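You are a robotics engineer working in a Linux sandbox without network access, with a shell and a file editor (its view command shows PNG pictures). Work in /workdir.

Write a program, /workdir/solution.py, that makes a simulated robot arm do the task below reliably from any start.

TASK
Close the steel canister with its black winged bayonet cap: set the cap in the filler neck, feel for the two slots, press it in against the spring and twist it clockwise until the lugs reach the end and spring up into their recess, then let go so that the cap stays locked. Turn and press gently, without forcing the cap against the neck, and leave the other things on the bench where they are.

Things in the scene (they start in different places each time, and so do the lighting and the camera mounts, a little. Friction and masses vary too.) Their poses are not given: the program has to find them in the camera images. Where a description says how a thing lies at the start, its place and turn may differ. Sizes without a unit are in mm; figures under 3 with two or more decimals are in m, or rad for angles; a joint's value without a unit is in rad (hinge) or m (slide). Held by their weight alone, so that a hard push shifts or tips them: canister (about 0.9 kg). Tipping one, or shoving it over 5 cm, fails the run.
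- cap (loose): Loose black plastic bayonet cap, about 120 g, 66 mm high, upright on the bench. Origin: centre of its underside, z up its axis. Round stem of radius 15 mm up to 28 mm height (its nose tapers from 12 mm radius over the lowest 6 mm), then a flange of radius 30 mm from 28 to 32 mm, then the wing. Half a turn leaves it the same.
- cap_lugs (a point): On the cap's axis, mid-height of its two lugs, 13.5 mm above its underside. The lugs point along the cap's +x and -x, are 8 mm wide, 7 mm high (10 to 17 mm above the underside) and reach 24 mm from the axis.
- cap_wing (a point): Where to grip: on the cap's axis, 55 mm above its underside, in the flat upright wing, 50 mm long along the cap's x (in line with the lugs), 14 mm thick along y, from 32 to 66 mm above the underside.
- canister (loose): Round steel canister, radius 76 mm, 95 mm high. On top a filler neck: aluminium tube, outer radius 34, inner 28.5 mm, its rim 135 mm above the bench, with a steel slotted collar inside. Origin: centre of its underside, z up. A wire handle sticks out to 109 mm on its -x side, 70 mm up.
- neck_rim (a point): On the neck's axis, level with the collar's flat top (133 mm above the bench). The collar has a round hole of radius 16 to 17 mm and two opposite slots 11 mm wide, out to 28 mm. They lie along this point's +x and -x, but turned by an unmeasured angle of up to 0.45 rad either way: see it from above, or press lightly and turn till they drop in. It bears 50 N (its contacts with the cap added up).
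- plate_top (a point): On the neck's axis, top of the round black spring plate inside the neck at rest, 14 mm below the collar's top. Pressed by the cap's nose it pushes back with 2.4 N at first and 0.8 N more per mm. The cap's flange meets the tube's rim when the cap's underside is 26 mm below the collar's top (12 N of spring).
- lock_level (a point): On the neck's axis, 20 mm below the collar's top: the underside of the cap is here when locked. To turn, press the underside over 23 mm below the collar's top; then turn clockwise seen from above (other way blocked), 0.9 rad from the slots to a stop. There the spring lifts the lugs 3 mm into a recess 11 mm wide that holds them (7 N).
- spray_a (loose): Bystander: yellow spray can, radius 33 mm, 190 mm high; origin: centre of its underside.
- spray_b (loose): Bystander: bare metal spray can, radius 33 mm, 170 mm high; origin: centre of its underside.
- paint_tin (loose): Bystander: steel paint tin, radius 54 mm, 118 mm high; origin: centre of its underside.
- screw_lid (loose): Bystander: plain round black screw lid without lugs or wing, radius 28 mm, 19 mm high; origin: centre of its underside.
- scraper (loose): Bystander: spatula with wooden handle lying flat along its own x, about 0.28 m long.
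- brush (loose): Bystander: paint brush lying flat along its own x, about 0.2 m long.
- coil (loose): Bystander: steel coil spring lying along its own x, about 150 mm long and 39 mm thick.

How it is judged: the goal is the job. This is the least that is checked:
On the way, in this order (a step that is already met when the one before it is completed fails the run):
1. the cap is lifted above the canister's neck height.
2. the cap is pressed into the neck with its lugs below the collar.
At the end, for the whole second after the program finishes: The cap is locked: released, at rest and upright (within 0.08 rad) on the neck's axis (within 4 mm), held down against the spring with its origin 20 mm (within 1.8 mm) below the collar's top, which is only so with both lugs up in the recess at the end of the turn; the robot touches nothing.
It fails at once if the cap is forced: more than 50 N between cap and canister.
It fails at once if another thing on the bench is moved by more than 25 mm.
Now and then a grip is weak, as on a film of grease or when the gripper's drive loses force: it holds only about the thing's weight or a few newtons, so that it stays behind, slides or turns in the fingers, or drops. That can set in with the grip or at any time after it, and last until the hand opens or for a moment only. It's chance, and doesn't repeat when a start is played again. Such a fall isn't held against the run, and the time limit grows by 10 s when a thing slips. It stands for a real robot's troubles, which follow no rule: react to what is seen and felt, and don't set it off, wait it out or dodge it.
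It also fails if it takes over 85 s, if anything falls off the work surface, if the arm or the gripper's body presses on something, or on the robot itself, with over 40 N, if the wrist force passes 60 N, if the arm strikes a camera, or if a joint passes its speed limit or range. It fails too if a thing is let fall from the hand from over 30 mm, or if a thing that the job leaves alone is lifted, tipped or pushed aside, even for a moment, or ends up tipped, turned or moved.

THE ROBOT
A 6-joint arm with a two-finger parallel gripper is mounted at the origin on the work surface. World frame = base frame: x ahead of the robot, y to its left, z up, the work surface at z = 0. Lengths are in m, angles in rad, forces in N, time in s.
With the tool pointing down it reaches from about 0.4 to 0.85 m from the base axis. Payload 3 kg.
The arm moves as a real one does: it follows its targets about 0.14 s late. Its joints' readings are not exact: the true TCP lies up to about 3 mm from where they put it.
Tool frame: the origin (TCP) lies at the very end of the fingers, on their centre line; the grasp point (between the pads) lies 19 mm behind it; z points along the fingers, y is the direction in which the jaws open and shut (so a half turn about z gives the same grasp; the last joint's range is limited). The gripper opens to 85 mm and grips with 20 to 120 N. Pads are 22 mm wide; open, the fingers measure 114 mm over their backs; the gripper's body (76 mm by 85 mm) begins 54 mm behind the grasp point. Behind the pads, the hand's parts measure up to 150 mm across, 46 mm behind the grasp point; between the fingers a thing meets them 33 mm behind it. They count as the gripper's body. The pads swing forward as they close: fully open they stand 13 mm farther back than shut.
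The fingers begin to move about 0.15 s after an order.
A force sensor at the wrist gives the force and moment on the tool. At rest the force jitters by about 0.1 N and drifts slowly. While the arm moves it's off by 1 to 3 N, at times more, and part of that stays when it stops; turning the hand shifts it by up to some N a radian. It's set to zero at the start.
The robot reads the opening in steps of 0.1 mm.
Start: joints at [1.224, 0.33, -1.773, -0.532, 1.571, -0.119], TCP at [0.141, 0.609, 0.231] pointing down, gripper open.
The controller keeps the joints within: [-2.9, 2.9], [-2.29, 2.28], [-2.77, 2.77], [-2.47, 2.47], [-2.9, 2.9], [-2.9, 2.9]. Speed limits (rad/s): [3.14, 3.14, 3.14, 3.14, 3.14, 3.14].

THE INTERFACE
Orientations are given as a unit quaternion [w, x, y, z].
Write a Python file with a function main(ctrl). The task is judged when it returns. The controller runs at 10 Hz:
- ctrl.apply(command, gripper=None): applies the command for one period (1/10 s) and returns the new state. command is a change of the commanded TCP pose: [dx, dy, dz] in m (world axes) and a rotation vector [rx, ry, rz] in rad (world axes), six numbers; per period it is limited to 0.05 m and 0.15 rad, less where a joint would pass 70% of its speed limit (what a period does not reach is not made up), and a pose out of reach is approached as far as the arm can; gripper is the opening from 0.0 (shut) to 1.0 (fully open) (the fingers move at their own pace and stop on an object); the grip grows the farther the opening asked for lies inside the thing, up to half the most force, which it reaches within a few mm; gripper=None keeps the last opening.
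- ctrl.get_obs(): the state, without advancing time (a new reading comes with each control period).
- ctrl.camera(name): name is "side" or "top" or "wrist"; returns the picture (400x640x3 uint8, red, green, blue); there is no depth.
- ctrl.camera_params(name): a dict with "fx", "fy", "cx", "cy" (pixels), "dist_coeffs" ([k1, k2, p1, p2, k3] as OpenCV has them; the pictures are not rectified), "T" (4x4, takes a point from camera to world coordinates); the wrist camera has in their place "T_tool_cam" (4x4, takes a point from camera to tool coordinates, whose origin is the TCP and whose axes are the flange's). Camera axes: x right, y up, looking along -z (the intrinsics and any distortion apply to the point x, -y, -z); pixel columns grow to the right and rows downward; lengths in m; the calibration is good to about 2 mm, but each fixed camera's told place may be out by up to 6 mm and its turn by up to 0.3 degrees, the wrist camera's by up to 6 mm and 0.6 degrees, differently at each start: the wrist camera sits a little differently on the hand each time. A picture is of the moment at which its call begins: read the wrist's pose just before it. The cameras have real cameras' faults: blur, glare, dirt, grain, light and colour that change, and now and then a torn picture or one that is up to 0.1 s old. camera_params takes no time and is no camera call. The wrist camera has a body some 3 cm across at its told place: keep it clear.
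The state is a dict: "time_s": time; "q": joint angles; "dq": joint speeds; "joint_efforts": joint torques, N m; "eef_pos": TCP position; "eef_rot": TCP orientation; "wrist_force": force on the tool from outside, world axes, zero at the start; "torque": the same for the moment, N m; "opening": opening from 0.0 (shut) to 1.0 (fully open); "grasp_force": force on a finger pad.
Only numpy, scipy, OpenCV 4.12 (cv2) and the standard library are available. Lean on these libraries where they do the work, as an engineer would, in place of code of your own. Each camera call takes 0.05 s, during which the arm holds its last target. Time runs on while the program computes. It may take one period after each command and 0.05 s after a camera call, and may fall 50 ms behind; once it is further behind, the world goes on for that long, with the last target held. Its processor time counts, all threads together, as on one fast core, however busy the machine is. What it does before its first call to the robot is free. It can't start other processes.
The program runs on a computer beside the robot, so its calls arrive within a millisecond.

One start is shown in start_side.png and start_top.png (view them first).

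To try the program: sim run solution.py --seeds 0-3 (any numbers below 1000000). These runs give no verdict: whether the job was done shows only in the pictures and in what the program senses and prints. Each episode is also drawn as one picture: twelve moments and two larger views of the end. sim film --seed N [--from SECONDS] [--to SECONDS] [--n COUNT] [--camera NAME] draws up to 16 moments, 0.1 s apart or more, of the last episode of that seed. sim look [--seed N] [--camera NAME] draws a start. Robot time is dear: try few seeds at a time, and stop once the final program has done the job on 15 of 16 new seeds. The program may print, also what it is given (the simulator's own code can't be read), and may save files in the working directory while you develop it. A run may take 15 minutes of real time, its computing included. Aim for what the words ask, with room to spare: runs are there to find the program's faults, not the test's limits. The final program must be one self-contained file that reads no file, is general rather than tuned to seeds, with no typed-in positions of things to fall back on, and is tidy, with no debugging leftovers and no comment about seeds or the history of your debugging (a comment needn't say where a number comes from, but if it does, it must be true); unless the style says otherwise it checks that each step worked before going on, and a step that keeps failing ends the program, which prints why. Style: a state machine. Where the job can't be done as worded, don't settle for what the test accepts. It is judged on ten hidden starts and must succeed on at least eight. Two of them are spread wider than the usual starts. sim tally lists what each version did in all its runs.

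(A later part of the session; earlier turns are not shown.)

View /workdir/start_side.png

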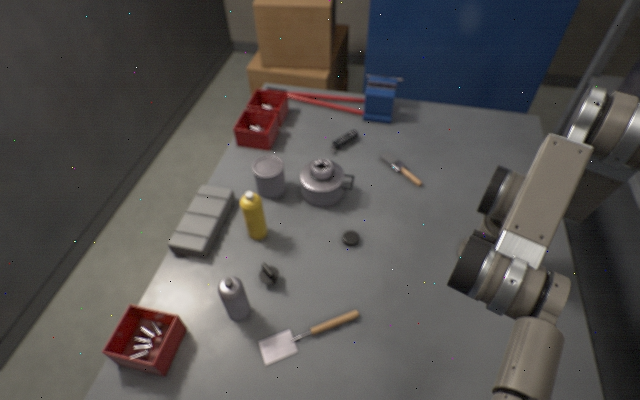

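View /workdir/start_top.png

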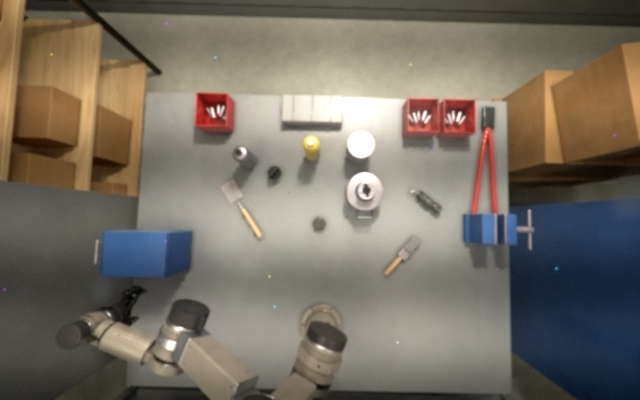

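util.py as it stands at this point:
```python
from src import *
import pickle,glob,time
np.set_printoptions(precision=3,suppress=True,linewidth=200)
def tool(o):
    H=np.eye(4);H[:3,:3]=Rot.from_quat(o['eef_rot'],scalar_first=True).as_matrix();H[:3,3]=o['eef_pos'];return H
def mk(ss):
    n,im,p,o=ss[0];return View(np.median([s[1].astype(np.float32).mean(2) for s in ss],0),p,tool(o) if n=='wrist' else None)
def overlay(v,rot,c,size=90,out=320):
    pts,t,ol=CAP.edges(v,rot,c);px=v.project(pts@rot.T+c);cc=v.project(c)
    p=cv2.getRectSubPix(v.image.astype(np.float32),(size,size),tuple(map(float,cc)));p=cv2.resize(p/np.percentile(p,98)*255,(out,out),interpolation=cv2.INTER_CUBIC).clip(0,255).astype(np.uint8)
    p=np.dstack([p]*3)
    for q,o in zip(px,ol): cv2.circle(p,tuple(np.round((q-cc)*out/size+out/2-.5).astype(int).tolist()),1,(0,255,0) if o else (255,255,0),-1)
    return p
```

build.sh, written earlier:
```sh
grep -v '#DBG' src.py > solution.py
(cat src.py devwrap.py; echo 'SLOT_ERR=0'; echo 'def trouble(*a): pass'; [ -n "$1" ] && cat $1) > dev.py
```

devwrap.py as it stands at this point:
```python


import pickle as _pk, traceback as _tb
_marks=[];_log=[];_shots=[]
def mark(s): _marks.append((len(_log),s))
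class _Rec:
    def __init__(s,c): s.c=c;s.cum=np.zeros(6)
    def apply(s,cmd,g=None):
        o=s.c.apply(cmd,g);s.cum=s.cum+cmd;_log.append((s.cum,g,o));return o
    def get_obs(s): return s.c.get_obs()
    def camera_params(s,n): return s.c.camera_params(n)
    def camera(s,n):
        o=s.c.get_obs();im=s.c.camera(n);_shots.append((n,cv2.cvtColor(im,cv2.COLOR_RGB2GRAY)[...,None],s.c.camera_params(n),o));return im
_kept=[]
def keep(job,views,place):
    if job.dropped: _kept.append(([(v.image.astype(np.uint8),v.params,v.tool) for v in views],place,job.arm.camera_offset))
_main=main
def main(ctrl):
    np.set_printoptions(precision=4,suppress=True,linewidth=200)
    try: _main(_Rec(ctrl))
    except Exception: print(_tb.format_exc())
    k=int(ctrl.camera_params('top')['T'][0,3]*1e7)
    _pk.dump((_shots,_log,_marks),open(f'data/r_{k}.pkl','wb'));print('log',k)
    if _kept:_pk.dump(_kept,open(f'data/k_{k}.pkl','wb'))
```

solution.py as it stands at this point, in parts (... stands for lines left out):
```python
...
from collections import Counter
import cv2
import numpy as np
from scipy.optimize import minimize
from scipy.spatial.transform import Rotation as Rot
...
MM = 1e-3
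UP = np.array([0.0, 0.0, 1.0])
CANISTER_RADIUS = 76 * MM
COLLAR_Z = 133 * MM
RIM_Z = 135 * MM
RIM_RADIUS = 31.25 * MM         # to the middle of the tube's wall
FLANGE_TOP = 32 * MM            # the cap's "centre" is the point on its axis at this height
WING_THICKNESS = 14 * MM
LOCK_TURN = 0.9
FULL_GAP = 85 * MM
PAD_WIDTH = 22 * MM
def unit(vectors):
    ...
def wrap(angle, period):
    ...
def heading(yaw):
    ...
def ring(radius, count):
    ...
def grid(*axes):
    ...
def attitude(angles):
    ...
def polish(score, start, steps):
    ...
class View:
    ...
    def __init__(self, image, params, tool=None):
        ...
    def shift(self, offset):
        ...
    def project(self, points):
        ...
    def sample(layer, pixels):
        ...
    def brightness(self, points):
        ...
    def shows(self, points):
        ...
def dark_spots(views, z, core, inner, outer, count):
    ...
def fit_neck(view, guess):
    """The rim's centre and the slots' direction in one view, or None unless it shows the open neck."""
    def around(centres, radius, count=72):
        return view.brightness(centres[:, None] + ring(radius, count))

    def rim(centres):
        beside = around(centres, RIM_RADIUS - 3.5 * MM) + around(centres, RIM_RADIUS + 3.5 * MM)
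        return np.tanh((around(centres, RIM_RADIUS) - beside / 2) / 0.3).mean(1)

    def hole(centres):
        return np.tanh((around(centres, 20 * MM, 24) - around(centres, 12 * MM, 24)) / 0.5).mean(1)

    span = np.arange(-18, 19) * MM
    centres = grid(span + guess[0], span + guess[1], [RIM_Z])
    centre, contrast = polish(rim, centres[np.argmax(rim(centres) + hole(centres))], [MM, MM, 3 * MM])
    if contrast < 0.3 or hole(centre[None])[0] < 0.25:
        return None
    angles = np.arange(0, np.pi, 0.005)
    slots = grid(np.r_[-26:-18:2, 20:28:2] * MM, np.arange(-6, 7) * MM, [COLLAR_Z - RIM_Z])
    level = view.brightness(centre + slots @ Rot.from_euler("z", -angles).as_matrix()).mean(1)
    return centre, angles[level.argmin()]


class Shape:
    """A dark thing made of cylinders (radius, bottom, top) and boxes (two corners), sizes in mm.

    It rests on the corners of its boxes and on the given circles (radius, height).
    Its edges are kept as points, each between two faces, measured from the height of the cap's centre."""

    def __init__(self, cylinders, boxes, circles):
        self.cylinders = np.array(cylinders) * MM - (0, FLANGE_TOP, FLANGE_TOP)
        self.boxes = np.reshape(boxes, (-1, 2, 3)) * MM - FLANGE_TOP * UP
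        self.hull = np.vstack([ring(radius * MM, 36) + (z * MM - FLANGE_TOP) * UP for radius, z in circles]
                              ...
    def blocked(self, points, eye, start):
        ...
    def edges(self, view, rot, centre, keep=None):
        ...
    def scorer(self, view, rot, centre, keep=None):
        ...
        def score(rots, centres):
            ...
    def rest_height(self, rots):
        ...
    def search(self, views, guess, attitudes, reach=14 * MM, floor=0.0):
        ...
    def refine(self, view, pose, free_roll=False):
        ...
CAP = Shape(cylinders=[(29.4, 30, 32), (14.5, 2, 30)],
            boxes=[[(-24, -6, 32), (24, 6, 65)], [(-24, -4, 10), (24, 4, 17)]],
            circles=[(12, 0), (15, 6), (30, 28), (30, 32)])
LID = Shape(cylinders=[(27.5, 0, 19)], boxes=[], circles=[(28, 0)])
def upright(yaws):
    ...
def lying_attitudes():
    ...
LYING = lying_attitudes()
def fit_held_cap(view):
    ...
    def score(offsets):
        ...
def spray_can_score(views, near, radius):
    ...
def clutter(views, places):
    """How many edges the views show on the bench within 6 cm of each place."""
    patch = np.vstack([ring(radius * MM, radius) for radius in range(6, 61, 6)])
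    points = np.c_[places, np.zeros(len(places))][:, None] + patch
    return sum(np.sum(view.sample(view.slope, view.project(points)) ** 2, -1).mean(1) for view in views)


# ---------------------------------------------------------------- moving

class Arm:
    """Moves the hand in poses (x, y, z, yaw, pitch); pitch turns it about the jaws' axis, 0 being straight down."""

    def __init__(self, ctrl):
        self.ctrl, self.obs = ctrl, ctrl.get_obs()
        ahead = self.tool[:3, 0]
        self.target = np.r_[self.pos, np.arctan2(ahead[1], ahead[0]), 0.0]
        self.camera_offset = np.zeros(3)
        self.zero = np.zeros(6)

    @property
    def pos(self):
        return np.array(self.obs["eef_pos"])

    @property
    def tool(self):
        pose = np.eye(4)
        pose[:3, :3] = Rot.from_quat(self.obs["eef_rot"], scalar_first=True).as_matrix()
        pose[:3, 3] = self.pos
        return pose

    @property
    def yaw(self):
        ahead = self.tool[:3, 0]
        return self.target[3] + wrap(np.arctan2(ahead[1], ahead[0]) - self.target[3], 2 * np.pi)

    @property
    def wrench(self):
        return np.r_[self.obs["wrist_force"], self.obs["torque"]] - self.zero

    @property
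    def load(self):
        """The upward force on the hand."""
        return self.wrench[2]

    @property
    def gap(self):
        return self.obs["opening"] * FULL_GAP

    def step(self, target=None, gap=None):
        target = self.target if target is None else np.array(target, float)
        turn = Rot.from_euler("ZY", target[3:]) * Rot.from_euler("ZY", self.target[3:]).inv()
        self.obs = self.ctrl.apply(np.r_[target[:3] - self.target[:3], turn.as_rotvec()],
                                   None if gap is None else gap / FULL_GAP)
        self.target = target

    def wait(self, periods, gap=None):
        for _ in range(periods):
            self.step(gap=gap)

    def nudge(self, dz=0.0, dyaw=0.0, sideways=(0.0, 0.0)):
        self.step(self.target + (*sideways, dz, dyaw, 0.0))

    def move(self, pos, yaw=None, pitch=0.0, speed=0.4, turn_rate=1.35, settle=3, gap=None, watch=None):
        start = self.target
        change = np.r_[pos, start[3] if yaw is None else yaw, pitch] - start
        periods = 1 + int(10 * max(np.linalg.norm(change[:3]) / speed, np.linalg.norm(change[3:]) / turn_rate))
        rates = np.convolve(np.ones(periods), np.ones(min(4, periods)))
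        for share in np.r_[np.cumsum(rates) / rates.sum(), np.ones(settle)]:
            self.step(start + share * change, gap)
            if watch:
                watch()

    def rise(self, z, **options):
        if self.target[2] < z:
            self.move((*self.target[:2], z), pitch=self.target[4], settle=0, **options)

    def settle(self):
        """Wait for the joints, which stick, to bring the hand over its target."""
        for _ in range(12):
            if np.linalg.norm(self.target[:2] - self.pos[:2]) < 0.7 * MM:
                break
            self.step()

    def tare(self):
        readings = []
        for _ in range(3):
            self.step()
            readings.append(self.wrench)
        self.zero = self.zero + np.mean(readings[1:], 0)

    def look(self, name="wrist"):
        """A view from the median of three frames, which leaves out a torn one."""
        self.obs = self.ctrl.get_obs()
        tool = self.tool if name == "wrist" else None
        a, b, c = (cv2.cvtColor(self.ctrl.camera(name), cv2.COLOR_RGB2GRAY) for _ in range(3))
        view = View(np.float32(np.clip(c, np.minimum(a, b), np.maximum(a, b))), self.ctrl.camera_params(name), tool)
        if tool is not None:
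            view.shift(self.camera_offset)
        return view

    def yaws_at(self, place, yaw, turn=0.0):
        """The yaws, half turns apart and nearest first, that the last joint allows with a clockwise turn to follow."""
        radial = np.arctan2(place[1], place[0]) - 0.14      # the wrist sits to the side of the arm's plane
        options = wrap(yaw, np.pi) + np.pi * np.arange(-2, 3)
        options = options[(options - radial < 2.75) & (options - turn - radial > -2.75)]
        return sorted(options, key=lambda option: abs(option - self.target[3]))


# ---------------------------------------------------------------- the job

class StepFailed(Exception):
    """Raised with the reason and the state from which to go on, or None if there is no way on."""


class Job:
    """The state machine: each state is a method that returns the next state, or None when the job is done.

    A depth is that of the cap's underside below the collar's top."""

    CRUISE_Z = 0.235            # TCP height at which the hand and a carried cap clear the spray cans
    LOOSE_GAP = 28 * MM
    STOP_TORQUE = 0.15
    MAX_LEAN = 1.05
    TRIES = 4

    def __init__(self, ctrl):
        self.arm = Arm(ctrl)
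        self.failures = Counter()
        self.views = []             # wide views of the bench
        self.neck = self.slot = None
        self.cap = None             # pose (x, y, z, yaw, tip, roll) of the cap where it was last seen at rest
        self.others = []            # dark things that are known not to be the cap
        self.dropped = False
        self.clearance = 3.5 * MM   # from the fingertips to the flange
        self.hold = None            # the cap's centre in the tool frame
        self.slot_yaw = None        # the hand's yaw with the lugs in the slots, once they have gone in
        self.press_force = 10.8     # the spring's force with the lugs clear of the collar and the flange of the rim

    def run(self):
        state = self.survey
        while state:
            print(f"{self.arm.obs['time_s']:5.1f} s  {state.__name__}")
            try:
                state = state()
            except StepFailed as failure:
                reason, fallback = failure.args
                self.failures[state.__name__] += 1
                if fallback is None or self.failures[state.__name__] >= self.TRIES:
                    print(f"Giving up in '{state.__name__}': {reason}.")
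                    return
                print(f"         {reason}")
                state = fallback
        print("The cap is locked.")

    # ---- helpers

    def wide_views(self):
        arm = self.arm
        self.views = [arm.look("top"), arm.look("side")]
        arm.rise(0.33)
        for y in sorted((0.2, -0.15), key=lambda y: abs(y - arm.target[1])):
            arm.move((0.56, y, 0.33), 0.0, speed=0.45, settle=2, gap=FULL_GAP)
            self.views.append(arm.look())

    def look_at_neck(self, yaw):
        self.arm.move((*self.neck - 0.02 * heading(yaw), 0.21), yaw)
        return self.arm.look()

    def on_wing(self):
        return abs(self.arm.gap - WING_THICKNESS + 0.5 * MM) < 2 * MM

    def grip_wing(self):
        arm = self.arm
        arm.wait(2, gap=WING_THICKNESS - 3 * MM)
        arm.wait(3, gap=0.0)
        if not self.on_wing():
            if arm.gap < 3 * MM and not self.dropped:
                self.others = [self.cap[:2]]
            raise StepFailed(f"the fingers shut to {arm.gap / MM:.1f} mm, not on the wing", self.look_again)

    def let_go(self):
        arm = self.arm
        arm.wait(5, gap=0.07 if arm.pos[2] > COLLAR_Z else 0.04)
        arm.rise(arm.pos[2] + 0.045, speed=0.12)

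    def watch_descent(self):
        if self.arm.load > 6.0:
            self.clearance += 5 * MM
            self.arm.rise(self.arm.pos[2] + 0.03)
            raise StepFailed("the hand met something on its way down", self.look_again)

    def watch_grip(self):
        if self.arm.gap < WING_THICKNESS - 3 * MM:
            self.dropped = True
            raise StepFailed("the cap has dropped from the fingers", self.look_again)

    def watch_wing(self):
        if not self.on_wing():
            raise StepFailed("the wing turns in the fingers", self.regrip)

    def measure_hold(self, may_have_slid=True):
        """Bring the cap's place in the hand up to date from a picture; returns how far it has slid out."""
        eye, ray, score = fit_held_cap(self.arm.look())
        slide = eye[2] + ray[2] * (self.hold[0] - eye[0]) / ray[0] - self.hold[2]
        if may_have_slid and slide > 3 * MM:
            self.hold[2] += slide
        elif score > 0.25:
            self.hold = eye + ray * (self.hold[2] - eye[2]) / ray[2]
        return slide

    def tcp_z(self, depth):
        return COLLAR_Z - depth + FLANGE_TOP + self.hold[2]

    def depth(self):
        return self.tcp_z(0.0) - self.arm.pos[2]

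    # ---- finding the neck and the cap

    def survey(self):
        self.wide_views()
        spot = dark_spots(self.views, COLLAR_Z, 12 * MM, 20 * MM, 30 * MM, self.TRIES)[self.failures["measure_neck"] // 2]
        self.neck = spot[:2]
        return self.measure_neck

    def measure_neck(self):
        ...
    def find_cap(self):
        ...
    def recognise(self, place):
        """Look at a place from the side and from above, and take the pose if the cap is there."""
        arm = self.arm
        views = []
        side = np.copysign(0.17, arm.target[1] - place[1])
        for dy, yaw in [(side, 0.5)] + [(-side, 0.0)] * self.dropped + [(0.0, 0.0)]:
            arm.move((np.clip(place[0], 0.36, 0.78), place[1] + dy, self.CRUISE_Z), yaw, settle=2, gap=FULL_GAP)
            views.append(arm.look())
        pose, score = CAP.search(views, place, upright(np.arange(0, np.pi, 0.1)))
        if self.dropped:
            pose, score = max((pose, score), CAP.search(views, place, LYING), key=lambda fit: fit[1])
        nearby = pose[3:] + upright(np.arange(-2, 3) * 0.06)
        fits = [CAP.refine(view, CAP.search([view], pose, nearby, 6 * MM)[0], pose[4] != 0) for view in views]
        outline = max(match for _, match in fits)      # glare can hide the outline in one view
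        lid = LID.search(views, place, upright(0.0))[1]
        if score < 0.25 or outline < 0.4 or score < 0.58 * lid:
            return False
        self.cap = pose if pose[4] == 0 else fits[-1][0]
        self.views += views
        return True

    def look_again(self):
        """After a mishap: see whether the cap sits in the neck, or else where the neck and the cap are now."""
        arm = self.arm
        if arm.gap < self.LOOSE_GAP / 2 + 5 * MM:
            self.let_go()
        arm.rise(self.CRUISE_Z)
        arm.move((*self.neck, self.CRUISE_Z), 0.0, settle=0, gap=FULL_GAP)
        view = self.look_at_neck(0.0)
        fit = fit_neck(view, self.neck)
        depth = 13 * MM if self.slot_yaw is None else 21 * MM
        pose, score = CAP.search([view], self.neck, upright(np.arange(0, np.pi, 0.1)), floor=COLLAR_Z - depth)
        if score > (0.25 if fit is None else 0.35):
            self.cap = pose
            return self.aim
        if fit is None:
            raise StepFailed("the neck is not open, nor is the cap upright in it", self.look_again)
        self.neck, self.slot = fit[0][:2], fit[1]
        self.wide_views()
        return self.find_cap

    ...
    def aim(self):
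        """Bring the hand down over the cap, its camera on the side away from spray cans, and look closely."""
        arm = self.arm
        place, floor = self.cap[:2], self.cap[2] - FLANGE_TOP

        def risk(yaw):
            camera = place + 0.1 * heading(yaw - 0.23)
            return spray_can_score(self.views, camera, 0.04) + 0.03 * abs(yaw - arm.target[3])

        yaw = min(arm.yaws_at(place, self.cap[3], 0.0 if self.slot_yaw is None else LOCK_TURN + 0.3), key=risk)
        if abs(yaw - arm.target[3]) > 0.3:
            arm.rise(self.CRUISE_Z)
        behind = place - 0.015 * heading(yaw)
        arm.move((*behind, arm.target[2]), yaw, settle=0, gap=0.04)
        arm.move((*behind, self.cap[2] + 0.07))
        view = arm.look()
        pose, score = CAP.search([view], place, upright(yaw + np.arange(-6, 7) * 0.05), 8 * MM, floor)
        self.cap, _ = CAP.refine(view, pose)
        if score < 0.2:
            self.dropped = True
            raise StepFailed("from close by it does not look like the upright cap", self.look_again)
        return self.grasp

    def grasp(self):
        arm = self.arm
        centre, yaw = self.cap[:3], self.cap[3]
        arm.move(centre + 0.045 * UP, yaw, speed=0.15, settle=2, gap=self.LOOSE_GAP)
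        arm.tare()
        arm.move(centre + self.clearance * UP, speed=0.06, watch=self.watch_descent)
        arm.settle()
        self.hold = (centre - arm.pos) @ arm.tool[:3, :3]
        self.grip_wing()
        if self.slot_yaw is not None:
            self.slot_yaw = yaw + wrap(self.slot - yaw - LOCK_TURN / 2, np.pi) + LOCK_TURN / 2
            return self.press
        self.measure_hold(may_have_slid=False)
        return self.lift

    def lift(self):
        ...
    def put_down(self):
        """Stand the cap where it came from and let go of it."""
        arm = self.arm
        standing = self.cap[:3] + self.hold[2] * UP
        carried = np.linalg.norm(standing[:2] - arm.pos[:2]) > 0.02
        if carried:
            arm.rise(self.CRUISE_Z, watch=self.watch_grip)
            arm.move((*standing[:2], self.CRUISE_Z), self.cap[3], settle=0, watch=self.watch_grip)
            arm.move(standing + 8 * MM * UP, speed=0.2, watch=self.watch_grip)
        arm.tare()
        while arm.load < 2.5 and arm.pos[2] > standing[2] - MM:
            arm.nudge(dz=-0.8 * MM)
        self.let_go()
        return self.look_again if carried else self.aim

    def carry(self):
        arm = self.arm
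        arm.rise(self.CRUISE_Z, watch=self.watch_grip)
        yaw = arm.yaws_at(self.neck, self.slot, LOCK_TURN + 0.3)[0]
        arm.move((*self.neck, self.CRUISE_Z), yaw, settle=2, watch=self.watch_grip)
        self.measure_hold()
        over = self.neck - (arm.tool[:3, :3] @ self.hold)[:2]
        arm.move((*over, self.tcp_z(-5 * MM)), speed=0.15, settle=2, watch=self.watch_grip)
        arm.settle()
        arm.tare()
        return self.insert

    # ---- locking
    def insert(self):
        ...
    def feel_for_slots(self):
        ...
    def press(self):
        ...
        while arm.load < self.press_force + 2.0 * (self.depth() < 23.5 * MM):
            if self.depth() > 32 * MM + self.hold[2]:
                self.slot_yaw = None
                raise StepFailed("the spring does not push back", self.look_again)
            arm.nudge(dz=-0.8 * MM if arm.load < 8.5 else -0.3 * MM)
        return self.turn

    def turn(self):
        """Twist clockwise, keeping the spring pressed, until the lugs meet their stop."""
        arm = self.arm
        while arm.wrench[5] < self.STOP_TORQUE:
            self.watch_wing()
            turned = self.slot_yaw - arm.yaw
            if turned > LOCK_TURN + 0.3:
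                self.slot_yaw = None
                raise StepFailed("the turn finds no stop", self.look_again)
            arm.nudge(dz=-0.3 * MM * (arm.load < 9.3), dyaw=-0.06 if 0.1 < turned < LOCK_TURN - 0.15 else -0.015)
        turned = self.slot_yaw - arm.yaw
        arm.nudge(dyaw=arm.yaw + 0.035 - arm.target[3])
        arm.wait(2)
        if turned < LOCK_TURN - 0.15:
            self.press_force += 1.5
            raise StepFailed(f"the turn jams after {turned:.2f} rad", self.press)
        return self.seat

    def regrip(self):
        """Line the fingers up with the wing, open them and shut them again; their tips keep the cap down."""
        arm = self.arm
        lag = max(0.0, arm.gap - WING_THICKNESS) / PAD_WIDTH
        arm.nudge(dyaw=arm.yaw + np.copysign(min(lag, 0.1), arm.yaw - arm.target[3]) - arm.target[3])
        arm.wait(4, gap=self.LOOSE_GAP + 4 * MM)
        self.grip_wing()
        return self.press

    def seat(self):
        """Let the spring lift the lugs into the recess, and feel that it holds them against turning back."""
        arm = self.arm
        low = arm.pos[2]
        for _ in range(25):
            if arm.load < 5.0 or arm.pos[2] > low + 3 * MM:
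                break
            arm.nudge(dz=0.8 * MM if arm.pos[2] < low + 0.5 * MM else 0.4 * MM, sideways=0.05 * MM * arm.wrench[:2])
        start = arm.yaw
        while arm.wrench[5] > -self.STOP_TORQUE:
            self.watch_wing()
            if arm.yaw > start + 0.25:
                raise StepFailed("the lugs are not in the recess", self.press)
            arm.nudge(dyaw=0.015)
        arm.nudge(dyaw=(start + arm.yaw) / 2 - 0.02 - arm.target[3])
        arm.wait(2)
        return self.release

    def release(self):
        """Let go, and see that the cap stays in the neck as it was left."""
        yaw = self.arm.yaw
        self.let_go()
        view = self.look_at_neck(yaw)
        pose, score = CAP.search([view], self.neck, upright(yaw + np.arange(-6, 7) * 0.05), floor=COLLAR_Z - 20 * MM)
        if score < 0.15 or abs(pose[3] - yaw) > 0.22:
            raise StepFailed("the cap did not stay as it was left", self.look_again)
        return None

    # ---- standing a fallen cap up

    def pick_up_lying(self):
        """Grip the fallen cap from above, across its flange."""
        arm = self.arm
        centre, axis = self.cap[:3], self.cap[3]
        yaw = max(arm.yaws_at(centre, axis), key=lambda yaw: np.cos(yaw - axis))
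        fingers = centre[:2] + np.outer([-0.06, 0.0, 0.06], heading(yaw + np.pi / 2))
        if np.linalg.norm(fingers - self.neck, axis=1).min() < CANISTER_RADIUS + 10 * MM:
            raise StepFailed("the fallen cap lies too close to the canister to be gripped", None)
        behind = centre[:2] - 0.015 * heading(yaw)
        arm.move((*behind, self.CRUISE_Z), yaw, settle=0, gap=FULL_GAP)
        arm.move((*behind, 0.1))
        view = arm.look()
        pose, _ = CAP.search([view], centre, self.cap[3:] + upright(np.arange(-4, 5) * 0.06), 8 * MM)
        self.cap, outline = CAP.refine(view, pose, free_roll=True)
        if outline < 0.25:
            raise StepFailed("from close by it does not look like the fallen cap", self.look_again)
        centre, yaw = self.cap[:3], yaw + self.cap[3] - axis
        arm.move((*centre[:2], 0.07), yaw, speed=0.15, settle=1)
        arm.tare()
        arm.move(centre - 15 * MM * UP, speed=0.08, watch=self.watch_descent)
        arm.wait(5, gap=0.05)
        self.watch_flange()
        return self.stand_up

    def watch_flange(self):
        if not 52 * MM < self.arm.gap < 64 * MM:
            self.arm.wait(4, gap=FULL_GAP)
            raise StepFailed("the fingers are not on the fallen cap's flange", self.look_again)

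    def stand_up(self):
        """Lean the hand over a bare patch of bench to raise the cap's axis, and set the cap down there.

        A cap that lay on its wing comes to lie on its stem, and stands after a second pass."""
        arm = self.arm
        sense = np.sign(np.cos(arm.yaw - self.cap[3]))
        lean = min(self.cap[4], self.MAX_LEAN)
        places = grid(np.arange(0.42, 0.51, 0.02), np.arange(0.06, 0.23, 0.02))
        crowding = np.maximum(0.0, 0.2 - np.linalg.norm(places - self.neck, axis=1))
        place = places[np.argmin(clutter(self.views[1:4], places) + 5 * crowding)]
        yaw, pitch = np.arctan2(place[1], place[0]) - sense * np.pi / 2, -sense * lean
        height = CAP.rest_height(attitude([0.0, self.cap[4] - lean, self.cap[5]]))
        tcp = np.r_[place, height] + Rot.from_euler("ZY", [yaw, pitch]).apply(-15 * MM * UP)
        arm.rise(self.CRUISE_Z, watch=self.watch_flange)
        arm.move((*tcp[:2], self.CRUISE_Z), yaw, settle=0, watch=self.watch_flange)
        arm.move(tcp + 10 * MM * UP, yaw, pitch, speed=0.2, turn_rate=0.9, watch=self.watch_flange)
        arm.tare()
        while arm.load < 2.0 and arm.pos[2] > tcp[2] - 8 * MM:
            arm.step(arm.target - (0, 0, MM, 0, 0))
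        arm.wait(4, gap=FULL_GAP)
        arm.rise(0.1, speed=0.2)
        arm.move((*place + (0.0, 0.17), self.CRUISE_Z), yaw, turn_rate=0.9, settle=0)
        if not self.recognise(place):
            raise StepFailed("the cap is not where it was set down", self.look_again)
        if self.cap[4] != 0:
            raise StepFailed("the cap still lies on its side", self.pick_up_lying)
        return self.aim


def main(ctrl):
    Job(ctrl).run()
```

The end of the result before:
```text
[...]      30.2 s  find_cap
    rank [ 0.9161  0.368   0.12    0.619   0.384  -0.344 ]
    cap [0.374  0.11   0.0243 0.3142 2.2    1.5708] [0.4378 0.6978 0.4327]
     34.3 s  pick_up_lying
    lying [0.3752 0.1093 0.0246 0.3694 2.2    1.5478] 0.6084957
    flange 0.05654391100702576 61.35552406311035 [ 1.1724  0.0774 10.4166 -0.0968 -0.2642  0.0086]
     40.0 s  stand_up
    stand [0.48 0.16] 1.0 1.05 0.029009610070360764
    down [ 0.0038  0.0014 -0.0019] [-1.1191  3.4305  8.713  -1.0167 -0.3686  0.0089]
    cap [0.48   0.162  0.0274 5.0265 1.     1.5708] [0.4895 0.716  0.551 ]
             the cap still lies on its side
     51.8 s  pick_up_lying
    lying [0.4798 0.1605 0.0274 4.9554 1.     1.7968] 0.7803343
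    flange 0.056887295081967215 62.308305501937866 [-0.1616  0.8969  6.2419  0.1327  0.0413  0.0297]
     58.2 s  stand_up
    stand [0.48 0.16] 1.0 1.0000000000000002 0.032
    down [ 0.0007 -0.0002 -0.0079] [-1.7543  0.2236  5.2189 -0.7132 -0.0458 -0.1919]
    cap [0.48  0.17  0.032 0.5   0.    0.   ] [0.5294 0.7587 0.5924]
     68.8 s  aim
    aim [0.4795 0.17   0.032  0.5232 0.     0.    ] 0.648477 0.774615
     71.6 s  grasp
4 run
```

```bash
cd /workdir; ls -t data | head -8; grep -A70 'seed 25: st' o.txt | tail -8;  sim film --seed 25 --from 72 --to 73.5 --n 8 --camera wrist;  sim film --seed 24 --from 97 --to 105 --n 12 --camera wrist
```

View /workdir/pics/part_2_25.png

View /workdir/pics/part_3_24.png

```text
k_4344243.pkl
r_4344243.pkl
r_4312657.pkl
r_4435174.pkl
r_4440517.pkl
r_4323324.pkl
r_4452506.pkl
r_4496899.pkl
     68.8 s  aim
    aim [0.4795 0.17   0.032  0.5232 0.     0.    ] 0.648477 0.774615
     71.6 s  grasp
seed 22 drawn, picture: /workdir/pics/film_41_22.png
seed 23 drawn, picture: /workdir/pics/film_41_23.png
seed 24 drawn, picture: /workdir/pics/film_41_24.png
seed 25 drawn, picture: /workdir/pics/film_41_25.png
4 run
picture: /workdir/pics/part_2_25.png
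picture: /workdir/pics/part_3_24.png
```

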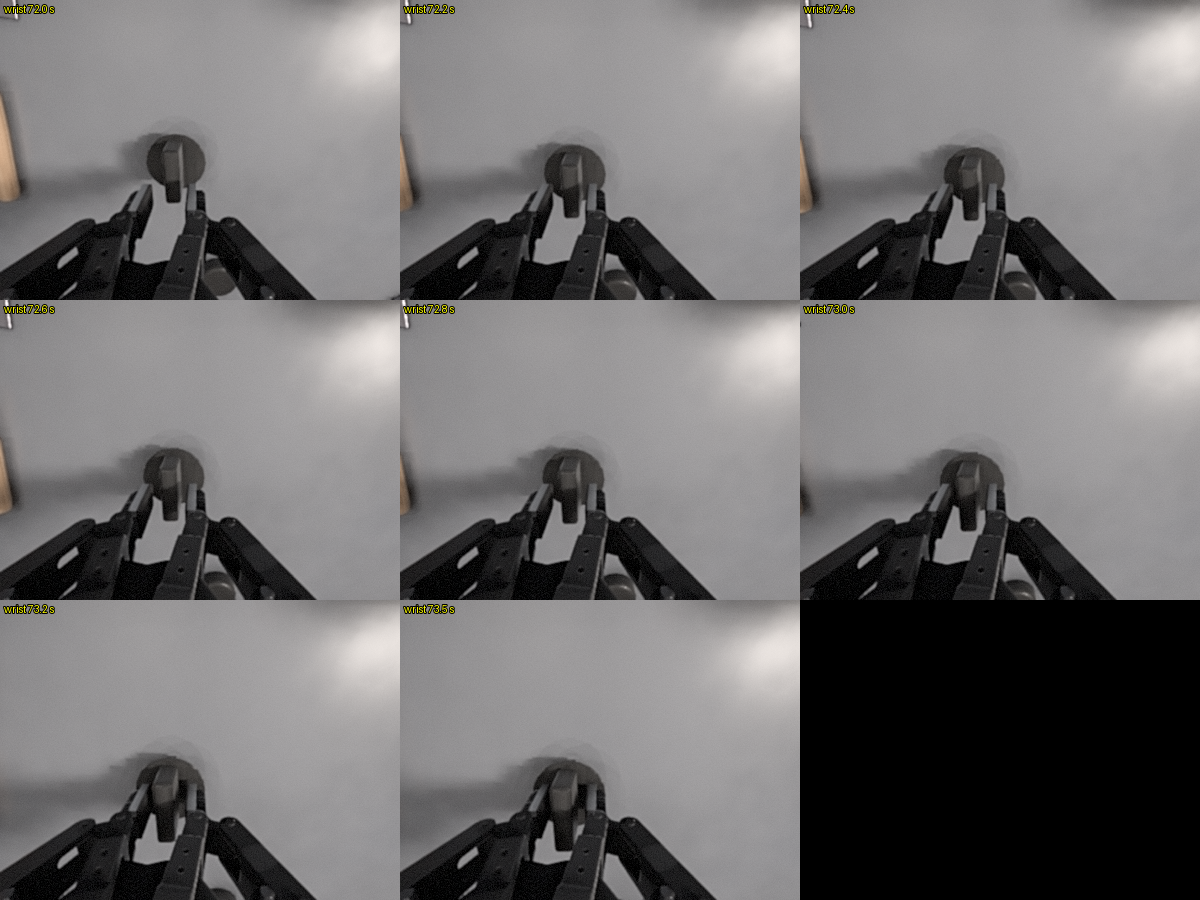

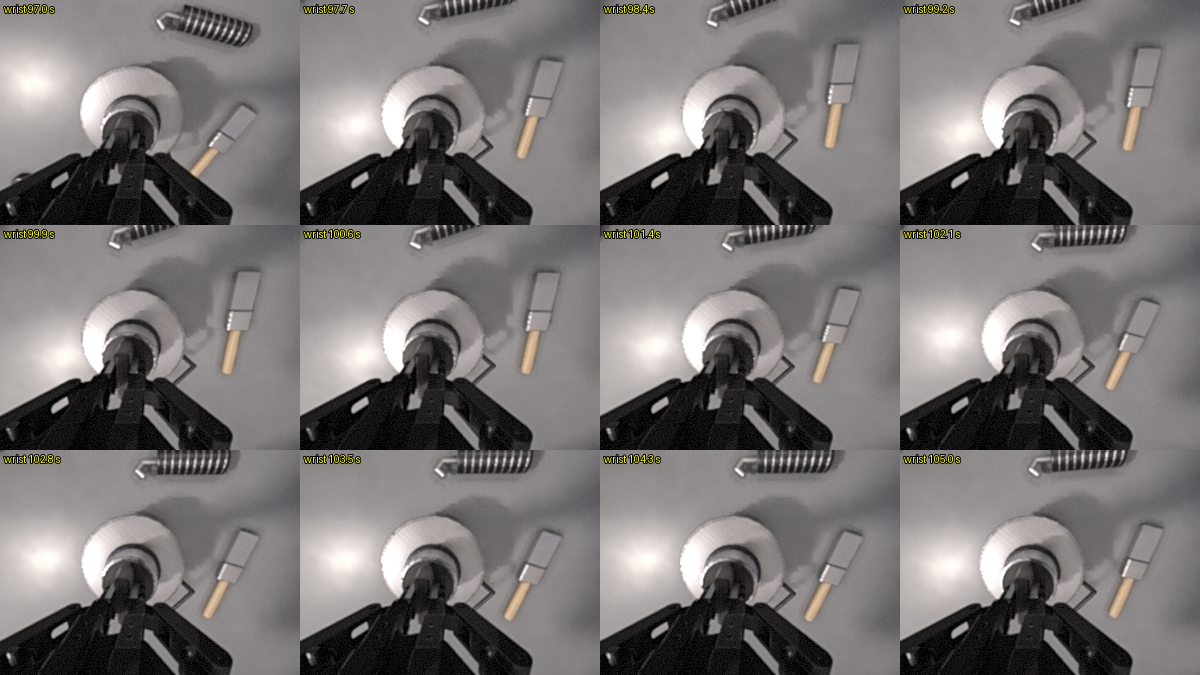

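```bash
cd /workdir; python3 - <<'E'
from util import *
for f in sorted(glob.glob('data/r_*')):
    s,l,m=pickle.load(open(f,'rb'));d={n:i for i,n in m}
    if 'release' not in d or 'press' not in d: continue
    T=np.array([o['torque'][2] for _,_,o in l]);F=np.array([o['wrist_force'][2] for _,_,o in l]);z=np.array([o['eef_pos'][2] for _,_,o in l]);t0=T[d['insert']+1:d['insert']+6].mean();f0=F[d['insert']+2:d['insert']+6].mean()
    a,b=d['turn'],d['seat']
    print(f[7:14],'run %.3f max %.3f'%(np.median(T[a+2:b-6])-t0,T[a:b-8].max()-t0),(T[b-6:b]-t0).round(2),'F',(F[b:d['release']]-f0)[2:22:2].round(1))
E
```

```text
4084740 run 0.047 max 0.066 [0.03 0.06 0.04 0.06 0.18 0.19] F [10.8 10.8 10.9 10.9  9.9  9.4  8.6  8.   8.   8. ]
4127338 run 0.070 max 0.094 [0.08 0.08 0.06 0.11 0.19 0.2 ] F [11.  11.  10.8 11.  11.   9.9  9.2  8.4  7.7  7.6]
4186393 run 0.051 max 0.065 [ 0.04  0.09  0.19  0.17 -0.04 -0.05] F [10.6 10.6 10.3  9.2  8.5  7.8  7.6  7.3  7.1  7.6]
4190964 run 0.057 max 0.082 [ 0.06  0.12  0.19  0.18 -0.06 -0.07] F [11.2 11.1 10.3 10.5 10.3  9.8  9.2  8.6  8.1  8.3]
4216310 run 0.047 max 0.066 [0.02 0.04 0.01 0.05 0.16 0.15] F [10.  10.  10.6  9.8  9.4  9.1  8.8  8.2  7.4  7.3]
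4220437 run 0.073 max 0.095 [0.08 0.08 0.08 0.08 0.16 0.2 ] F [10.5 10.6 10.   9.   9.2  9.7  8.7  8.1  7.4  7.2]
4225875 run 0.056 max 0.078 [ 0.06  0.07  0.16  0.19 -0.06 -0.06] F [10.4 10.3 10.3  9.7 10.1  9.3  8.4  7.6  7.   6.5]
4312657 run 0.080 max 0.099 [ 0.1   0.13  0.19  0.18 -0.02 -0.03] F [ 9.7 10.1  9.6  9.9  9.   8.2  7.6  7.   6.6  6.9]
4323324 run 0.032 max 0.055 [ 0.03  0.1   0.15  0.16 -0.07 -0.07] F [10.8 11.1 11.3 11.  10.   9.3  8.8  8.1  7.8  7.9]
4344243 run 0.072 max 0.111 [ 0.07  0.15  0.17  0.16 -0.08 -0.09] F [10.4 10.6 10.2  9.8  9.7  9.2  8.5  7.8  7.6  7.1]
4428325 run 0.056 max 0.067 [ 0.06  0.13  0.16  0.16 -0.03 -0.04] F [10.3 10.7 10.2  9.8  9.   8.5  8.1  7.5  7.4  6.9]
4435174 run 0.075 max 0.095 [ 0.07  0.14  0.19  0.19 -0.06 -0.06] F [10.2 10.3 10.1  9.6  9.   8.4  7.7  7.6  7.6  7.8]
4436306 run 0.058 max 0.072 [0.05 0.06 0.05 0.06 0.15 0.19] F [11.4 11.3 11.3 10.6 10.1  9.9  9.8  8.8  8.6  8.3]
4440517 run 0.080 max 0.104 [ 0.08  0.1   0.18  0.2  -0.04 -0.05] F [11.  11.  11.5 10.9 10.1  9.2  8.4  8.1  7.6  7.4]
4452506 run 0.054 max 0.077 [ 0.04  0.07  0.17  0.18 -0.05 -0.04] F [10.5 10.9  9.8  9.8  9.5  8.9  8.3  7.6  7.5  7.5]
4459651 run 0.043 max 0.067 [ 0.15  0.14  0.18  0.18 -0.04 -0.05] F [10.6 10.6 10.8 11.  10.6  9.6  9.1  8.3  7.9  7.6]
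4484845 run 0.051 max 0.079 [ 0.05  0.05  0.15  0.15 -0.06 -0.07] F [11.  11.  11.  10.7 10.1  9.5  8.9  8.1  8.   8.1]
4487976 run 0.070 max 0.085 [0.09 0.07 0.08 0.08 0.17 0.18] F [10.8 10.8 10.6 10.6  9.9  9.3  8.8  8.2  8.   7.5]
4496899 run 0.074 max 0.097 [ 0.07  0.12  0.19  0.2  -0.03 -0.04] F [11.  11.1 11.4 10.9 10.6  9.7  9.2  8.5  8.   8. ]
```

```bash
cd /workdir; python3 - <<'E'
s=open('/workdir/src.py').read()
def rep(a,b):
    global s
    assert s.count(a)==1,(s.count(a),a)
    s=s.replace(a,b)
def between(a,b,new):
    global s
    i=s.index(a);j=s.index(b,i);s=s[:i]+new+s[j:]
rep('''    It rests on the corners of its boxes and on the given circles (radius, height).
    Its edges''','''    It rests on the corners of its boxes and on the given circles (radius, height).
    Its edges''')
# arm
rep('''        self.camera_offset = np.zeros(3)
''','''        self.commanded = self.pos, self.rot
        self.camera_offset = np.zeros(3)
''')
rep('''    @property
    def tool(self):
        pose = np.eye(4)
        pose[:3, :3] = Rot.from_quat(self.obs["eef_rot"], scalar_first=True).as_matrix()
''','''    @property
    def rot(self):
        return Rot.from_quat(self.obs["eef_rot"], scalar_first=True)

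    @property
    def tool(self):
        pose = np.eye(4)
        pose[:3, :3] = self.rot.as_matrix()
''')
between('    def step(self, target','    def wait','''    def step(self, target=None, gap=None):
        if target is not None:
            self.target = np.array(target, float)
        pos, rot = self.target[:3], Rot.from_euler("ZYX", [*self.target[3:], np.pi])
        change = np.r_[pos - self.commanded[0], (rot * self.commanded[1].inv()).as_rotvec()]
        self.obs = self.ctrl.apply(change, None if gap is None else gap / FULL_GAP)
        self.commanded = pos, rot

''')
between('    def settle(self)','    def tare','''    def settle(self):
        """Wait for the joints, which stick, to bring the hand to its target.

        If it stays away, the controller has cut an earlier step short, and the rest is commanded again."""
        for _ in range(3):
            for _ in range(12):
                error = self.commanded[0] - self.pos
                angle = (self.commanded[1] * self.rot.inv()).magnitude()
                if np.linalg.norm(error[:2]) < 0.7 * MM and abs(error[2]) < 1.5 * MM and angle < 0.006:
                    return
                self.step()
            if np.linalg.norm(error) < 1.8 * MM and angle < 0.01:
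                return
            print('re-anchor', error, angle) #DBG
            self.commanded = self.pos, self.rot

''')
rep("score < 0.25 or outline < 0.4 or","score < 0.25 or outline < 0.3 or")
rep("self.clearance = 3.5 * MM ","self.clearance = 4 * MM   ")
rep('''        arm.tare()
        arm.move(centre + self.clearance * UP, speed=0.06, watch=self.watch_descent)
        arm.settle()
''','''        arm.settle()
        arm.tare()
        arm.move(centre + (self.clearance + 6 * MM) * UP, speed=0.06, settle=0, watch=self.watch_descent)
        arm.move(centre + self.clearance * UP, speed=0.02, watch=self.watch_descent)
        arm.settle()
''')
rep('''        arm.move((*behind, self.cap[2] + 0.07))
        view = arm.look()
        pose, score = CAP.search([view], place, upright(yaw + np.arange(-6, 7) * 0.05), 8 * MM, floor)
''','''        arm.move((*behind, self.cap[2] + 0.07))
        view = arm.look()
        pose, score = CAP.search([view], place, upright(yaw + np.arange(-7, 8) * 0.05), 10 * MM, floor)
''')
rep('''        if abs(yaw - arm.target[3]) > 0.3:
            arm.rise(self.CRUISE_Z)
''','''        if abs(yaw - arm.target[3]) > 0.3:
            arm.rise(self.CRUISE_Z)
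''')
rep('''        arm.move((*self.neck, self.CRUISE_Z), 0.0, settle=0, gap=FULL_GAP)
        view = self.look_at_neck(0.0)
''','''        yaw = np.clip(arm.target[3], -1.0, 1.0)
        arm.move((*self.neck - 0.02 * heading(yaw), self.CRUISE_Z), yaw, gap=FULL_GAP)
        view = arm.look()
''')
rep('''        arm.move((*self.neck, self.CRUISE_Z), yaw, settle=2, watch=self.watch_grip)
        self.measure_hold()
        over = self.neck - (arm.tool[:3, :3] @ self.hold)[:2]
        arm.move((*over, self.tcp_z(-5 * MM)), speed=0.15, settle=2, watch=self.watch_grip)
''','''        arm.move((*self.neck, self.CRUISE_Z), yaw, settle=2, watch=self.watch_grip)
        self.measure_hold()
        over = self.neck - (arm.tool[:3, :3] @ self.hold)[:2]
        arm.move((*over, self.tcp_z(-7 * MM)), speed=0.15, settle=2, watch=self.watch_grip)
''')
between('    def turn(self)','    def regrip','''    def turn(self):
        """Twist clockwise, keeping the spring pressed, until the lugs meet their stop.

        On a slippery bench the stop shows as the canister turning along, which takes the hand past the full turn."""
        arm = self.arm
        while arm.wrench[5] < self.STOP_TORQUE and self.turned() < LOCK_TURN + 0.17:
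            self.watch_wing()
            trouble(self, 'turn', self.turned()) #DBG
            rate = 0.06 if 0.1 < self.turned() < LOCK_TURN - 0.15 else 0.015
            arm.nudge(dz=-0.3 * MM * (arm.load < 9.3), dyaw=-rate)
        self.watch_wing()
        turned = self.turned()
        print('turned', turned, self.depth(), arm.wrench) #DBG
        arm.nudge(dyaw=arm.yaw + 0.03 - arm.target[3])
        arm.wait(2)
        if turned < LOCK_TURN - 0.08:
            self.press_force += 1.5
            raise StepFailed(f"the turn jams after {turned:.2f} rad", self.press)
        return self.seat

''')
rep('''    # ---- finding the neck''','''    def turned(self):
        return self.slot_yaw - self.arm.yaw

    # ---- finding the neck''')
between('    def seat(self)','    def release','''    def seat(self):
        """Let the spring lift the lugs into the recess: only there does it follow the hand up for over 3 mm."""
        arm = self.arm
        low = arm.pos[2]
        for _ in range(30):
            risen = arm.pos[2] - low
            if arm.load < 8.2 or risen > 3.2 * MM:
                break
            arm.nudge(dz=0.8 * MM if risen < 0.5 * MM else 0.35 * MM, sideways=0.05 * MM * arm.wrench[:2])
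        arm.wait(2)
        print('seat', arm.pos[2] - low, arm.wrench) #DBG
        if arm.load < 4.5 and arm.pos[2] - low < 3.3 * MM:
            self.slot_yaw = arm.yaw + LOCK_TURN - 0.05
            raise StepFailed("the lugs do not rise into the recess", self.press)
        return self.release

''')
between('    def pick_up_lying','def main','''    def pick_up_lying(self):
        """Grip the fallen cap from above, across its flange."""
        arm = self.arm
        centre, axis = self.cap[:3], self.cap[3]
        yaw = max(arm.yaws_at(centre, axis), key=lambda yaw: np.cos(yaw - axis))
        fingers = centre[:2] + np.outer([-0.06, 0.0, 0.06], heading(yaw + np.pi / 2))
        if np.linalg.norm(fingers - self.neck, axis=1).min() < CANISTER_RADIUS + 10 * MM:
            raise StepFailed("the fallen cap lies too close to the canister to be gripped", None)
        behind = centre[:2] - 0.015 * heading(yaw)
        arm.move((*behind, arm.target[2]), yaw, settle=0, gap=FULL_GAP)
        arm.move((*behind, 0.1))
        view = arm.look()
        rolls = LYING[(LYING[:, 0] == 0) & ((LYING[:, 1] > np.pi / 2) == (self.cap[4] > np.pi / 2))]
        pose, score = CAP.search([view], centre, np.vstack([rolls + (axis + k * 0.1, 0, 0) for k in range(-4, 5)]))
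        self.cap, _ = CAP.refine(view, pose, free_roll=True)
        print('lying', self.cap, score) #DBG
        if score < 0.25:
            raise StepFailed("from close by it does not look like the fallen cap", self.look_again)
        centre, yaw = self.cap[:3], yaw + self.cap[3] - axis
        arm.move((*centre[:2], 0.07), yaw, speed=0.15, settle=1)
        arm.settle()
        arm.tare()
        arm.move(centre - self.FLANGE_GRIP * UP, speed=0.08, settle=2, watch=self.watch_descent)
        arm.wait(5, gap=0.05)
        self.watch_flange()
        return self.stand_up

    def watch_flange(self):
        if not 52 * MM < self.arm.gap < 64 * MM:
            self.arm.wait(4, gap=FULL_GAP)
            raise StepFailed("the fingers are not on the fallen cap's flange", self.look_again)

    def stand_up(self):
        """Lean the hand over a bare patch of bench to raise the cap's axis, and set the cap down there.

        A cap that lay on its wing comes to lie on its stem, and stands after a second pass."""
        arm = self.arm
        tip, roll = self.cap[4:]
        lean, sense = min(tip, self.MAX_LEAN), np.sign(np.cos(arm.yaw - self.cap[3]))
        places = grid(np.arange(0.44, 0.51, 0.02), np.arange(0.06, 0.23, 0.02))
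        crowding = np.maximum(0.0, 0.2 - np.linalg.norm(places - self.neck, axis=1))
        place = places[np.argmin(clutter(self.views[1:4], places) + 5 * crowding)]
        axis = np.arctan2(place[1], place[0]) - np.pi / 2
        yaw, pitch = axis + np.pi * (sense < 0), -sense * lean
        height = CAP.rest_height(attitude([axis, tip - lean, roll]))
        tcp = np.r_[place, height] - Rot.from_euler("ZY", [yaw, pitch]).apply(self.FLANGE_GRIP * UP)
        print('stand', place, sense, lean, height) #DBG
        nearby = np.linalg.norm(place - arm.pos[:2]) < 0.03 and abs(yaw - arm.yaw) < 0.6
        arm.rise(0.06 if nearby else self.CRUISE_Z, watch=self.watch_flange)
        if not nearby:
            arm.move((*tcp[:2], self.CRUISE_Z), yaw, settle=0, watch=self.watch_flange)
        arm.move(tcp + 14 * MM * UP, yaw, pitch, speed=0.2, turn_rate=0.8, settle=2, watch=self.watch_flange)
        arm.settle()
        arm.tare()
        while arm.load < 2.0 and arm.pos[2] > tcp[2] - 8 * MM:
            arm.nudge(dz=-1.5 * MM if arm.pos[2] > tcp[2] + 6 * MM else -0.8 * MM)
        print('down', arm.pos - tcp, arm.wrench) #DBG
        arm.wait(4, gap=FULL_GAP)
        arm.rise(0.07, speed=0.2)
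        arm.move((*place, 0.12), yaw, turn_rate=0.8, settle=0)
        if tip - lean > 0.3:
            self.cap = np.r_[place, height, axis, tip - lean, roll]
            return self.pick_up_lying
        self.cap = np.r_[place, FLANGE_TOP, axis + roll, 0.0, 0.0]
        return self.aim


''')
rep("    MAX_LEAN = 1.05\n","    FLANGE_GRIP = 14 * MM       # how far the fingers reach past the centre of a fallen cap\n    MAX_LEAN = 1.05\n")
rep('''        spot = dark_spots(self.views, COLLAR_Z, 12 * MM, 20 * MM, 30 * MM, self.TRIES)[self.failures["measure_neck"] // 2]
        print('neck', spot) #DBG
        self.neck = spot[:2]
''','''        holes = dark_spots(self.views, COLLAR_Z, 12 * MM, 20 * MM, 30 * MM, 2)
        print('neck', holes.ravel()) #DBG
        self.neck = holes[self.failures["measure_neck"] // 2, :2]       # the runner-up after two failures
''')
open('/workdir/src.py','w').write(s)
s=open('/workdir/devwrap.py').read()
s=s.replace("        o=s.c.apply(cmd,g);","        if s.c.get_obs()['time_s']>84.3: raise RuntimeError('late')\n        o=s.c.apply(cmd,g);")
open('/workdir/devwrap.py','w').write(s)
E
sh build.sh x2.py; sim run dev.py --seeds 24-27 > o.txt; cat > f.sh <<'E'
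grep -v -e '^    rim' -e '^    pre ' -e calib -e '^    neck' -e drawn -e printed $1 | sed 's/(forces smoothed.*limit)//' | cut -c1-130
E
sh f.sh o.txt | grep -v '    hold'
```

```text
seed 24: ran (81.9 s, 1.75 s of it while the program computed)
  peaks : {'wrist_N': 10.84, 'joint_speed': 0.53}
      0.0 s  survey
      4.2 s  measure_neck
      9.4 s  find_cap
    rank [ 0.9466  0.624   0.188   0.8628  0.352   0.076   0.7114  0.56   -0.368 ]
    cap [0.632 0.192 0.032 1.7   0.    0.   ] [0.352  0.3485 0.3725]
     12.3 s  aim
    aim [ 0.6288  0.1945  0.032  -1.5248  0.      0.    ] 0.3763595 0.2123551
     15.0 s  grasp
     18.6 s  lift
     19.4 s  carry
             the cap has dropped from the fingers
     21.7 s  look_again
    cap [ 0.4531 -0.2646  0.152   0.      0.      0.    ] 0.22881193
     28.3 s  find_cap
    rank [ 1.0855  0.684   0.116   0.4852  0.736  -0.004 ]
    cap [0.682  0.124  0.0243 5.969  2.2    1.5708] [0.3718 0.6817 0.3787]
     32.3 s  pick_up_lying
    lying [0.6842 0.1228 0.0243 6.0568 2.2    1.5634] 0.46419784
     38.2 s  stand_up
    stand [0.5  0.16] 1.0 1.05 0.02901612414471418
    down [0.0004 0.0002 0.    ] [-1.3021  1.0779  5.0519 -0.7449 -0.1276 -0.14  ]
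     46.6 s  pick_up_lying
    lying [ 0.4951  0.1608  0.0274 -1.3125  1.      1.6803] 0.5546908
     50.4 s  stand_up
    stand [0.5  0.16] 1.0 1.0000000000000002 0.03199999999999999
    down [0.0003 0.0002 0.0015] [-1.1359  0.0167  3.5709 -0.5832 -0.0112 -0.1495]
     56.7 s  aim
    aim [0.502  0.1597 0.032  0.5068 0.     0.    ] 0.4238748 0.49426395
     59.8 s  grasp
     63.4 s  lift
     64.1 s  carry
     68.4 s  insert
    in 0.016637394280149376 [-2.9409 -0.4928  1.0338 -0.1198  0.6786 -0.0036]
     71.6 s  press
    pressed 0.03248663079566361 [-4.336   2.7764 10.8495  0.6453  0.9898 -0.0006]
     74.1 s  turn
    turned 0.9395195358596479 0.033193633843872916 [-2.244  -0.7748 10.3539 -0.0853  0.6244  0.1864]
     77.2 s  seat
    seat 0.001573997954754186 [ 0.1652 -0.1218  7.7368 -0.0954  0.0084 -0.0175]
     78.8 s  release
    end [0.004 0.   ] 0.9669385428217359 -0.050000000000000044 0.4463168
    The cap is locked.
    log 4336932
seed 25: ran (84.99 s, 1.74 s of it while the program computed)
  peaks : {'wrist_N': 11.17, 'joint_speed': 0.69}
      0.0 s  survey
      4.2 s  measure_neck
      9.4 s  find_cap
    rank [ 1.2217  0.524   0.328   0.6407  0.332   0.052   0.7272  0.58   -0.364 ]
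    cap [0.529 0.324 0.032 2.7   0.    0.   ] [0.5099 0.7024 0.6422]
     12.8 s  aim
    aim [0.528  0.3246 0.032  2.6742 0.     0.    ] 0.49007767 0.7262989
     16.4 s  grasp
     19.9 s  lift
     20.6 s  carry
             the cap has dropped from the fingers
     23.2 s  look_again
    cap [ 0.4249 -0.289   0.152   2.8     0.      0.    ] 0.2574487
     30.2 s  find_cap
    rank [1.0701 0.376  0.136 ]
    cap [0.382  0.128  0.0243 0.3142 2.2    1.5708] [0.4006 0.6504 0.4613]
     34.3 s  pick_up_lying
    lying [0.3807 0.127  0.0243 0.4511 2.2    1.5744] 0.5355299
     40.3 s  stand_up
    stand [0.48 0.22] 1.0 1.05 0.029016687337589317
    re-anchor [-0.0009 -0.0003  0.0074] 0.001217954231022875
    down [-0.0001  0.0002 -0.0008] [-1.8424 -0.4764  4.4638 -0.7074 -0.1349 -0.2503]
     50.1 s  pick_up_lying
    lying [ 0.4735  0.2217  0.0274 -1.1731  1.      1.6977] 0.6139341
     53.9 s  stand_up
    stand [0.48 0.22] 1.0 1.0000000000000002 0.03200000000000001
    down [ 0.     -0.     -0.0002] [-0.9107  0.0254  2.5881 -0.3913 -0.0396 -0.1194]
     60.3 s  aim
    aim [0.482  0.2186 0.032  0.6047 0.     0.    ] 0.6235009 0.76257014
     63.4 s  grasp
     67.1 s  lift
     67.9 s  carry
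     72.5 s  insert
    in 0.017544886024312673 [-3.8629  1.2831  6.0901  0.2633  0.7926  0.0002]
     75.8 s  press
    pressed 0.023729736760498554 [-4.197   3.2426 11.2198  0.7134  0.8456 -0.0098]
     77.1 s  turn
    turned 0.9390193632326481 0.02398316318263327 [-3.0038  0.364  10.6594  0.0596  0.6186  0.1737]
     80.2 s  seat
    seat 0.003023368591299036 [ 0.0999 -0.7477  7.6994 -0.2199 -0.0208 -0.0061]
     81.9 s  release
    end [0. 0.] 0.8651904509363586 0.050000000000000044 0.5679093
    The cap is locked.
    log 4192326
seed 26: ran (84.03 s, 1.88 s of it while the program computed)
  peaks : {'wrist_N': 11.21, 'joint_speed': 0.54}
      0.0 s  survey
      4.2 s  measure_neck
      9.4 s  find_cap
    rank [1.0353 0.516  0.104  0.2282 0.42   0.064  0.7156 0.856  0.08  ]
    cap [0.512 0.102 0.032 0.7   0.    0.   ] [0.4082 0.6032 0.5308]
     12.2 s  aim
    aim [0.5118 0.1003 0.032  0.6543 0.     0.    ] 0.2736698 0.50867695
     14.4 s  grasp
     17.8 s  lift
     18.6 s  carry
             the cap has dropped from the fingers
     20.7 s  look_again
    cap [ 0.5953 -0.1097  0.152   1.4     0.      0.    ] 0.1634404
     26.5 s  find_cap
    rank [ 0.5214  0.456   0.136   0.4491  0.26   -0.276 ]
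    cap [0.448  0.132  0.0243 2.5133 2.2    1.5708] [0.471  0.7066 0.4941]
     30.5 s  pick_up_lying
    lying [0.4504 0.1334 0.0243 2.4681 2.2    1.6494] 0.2973008
     38.1 s  stand_up
    stand [0.5  0.22] 1.0 1.05 0.028932332028948717
    down [ 0.0004  0.0002 -0.0017] [-0.8095  1.0898  3.8807 -0.5362 -0.164  -0.1149]
     48.5 s  pick_up_lying
    lying [ 0.4946  0.2217  0.0274 -1.252   1.      1.728 ] 0.4785371
     52.1 s  stand_up
    stand [0.5  0.22] 1.0 1.0000000000000002 0.03200000000000001
    down [ 0.0001  0.0002 -0.0005] [-0.7274  0.1874  2.3749 -0.3399 -0.0571 -0.0988]
     58.6 s  aim
    aim [0.5017 0.2176 0.032  0.5717 0.     0.    ] 0.2891395 0.5292075
     61.7 s  grasp
     65.6 s  lift
     66.3 s  carry
     71.2 s  insert
    in 0.018587304922353914 [-1.4109 -1.1959  6.359  -0.2536  0.306   0.0383]
     74.7 s  press
    pressed 0.024692648624813407 [-4.388   0.6094 10.871   0.0738  0.9836 -0.0025]
     75.9 s  turn
    turned 0.9346589375168828 0.024682401039971963 [-1.7716 -2.0378 10.5359 -0.4065  0.2891  0.1701]
     79.0 s  seat
    seat 0.003214536374002569 [ 0.262  -0.5099  7.9061 -0.1393 -0.1396  0.0079]
     80.9 s  release
    end [0.    0.002] 0.9056410407033431 0.0 0.3033977
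    The cap is locked.
    log 4482071
seed 27: stopped at 35.46 s: the force at the wrist passed 60 N (35.46 s, 1.75 s of it while the program computed)
  peaks : {'wrist_N': 60.75, 'joint_speed': 0.55}
      0.0 s  survey
      4.2 s  measure_neck
      9.4 s  find_cap
    rank [ 1.0604  0.656   0.004   0.6568  0.392   0.032   0.6244  0.564  -0.44  ]
    cap [ 0.667 -0.001  0.032  1.7    0.     0.   ] [0.4243 0.7714 0.4871]
     12.1 s  aim
    aim [ 0.6674  0.0021  0.032  -1.377   0.      0.    ] 0.5129091 0.70672256
     14.8 s  grasp
     18.6 s  lift
     19.3 s  carry
             the cap has dropped from the fingers
     21.6 s  look_again
    cap [ 0.4967 -0.308   0.152   0.3     0.      0.    ] 0.21311882
     28.0 s  find_cap
    rank [ 0.74    0.68   -0.028   0.2679  0.26   -0.212   0.3559  0.416  -0.24  ]
    cap [ 0.682  -0.028   0.0274  0.3142  1.      1.0472] [0.3171 0.6206 0.3413]
     32.1 s  pick_up_lying
    lying [ 0.6836 -0.027   0.0274  0.4639  1.      1.0049] 0.48925576
4 run
```

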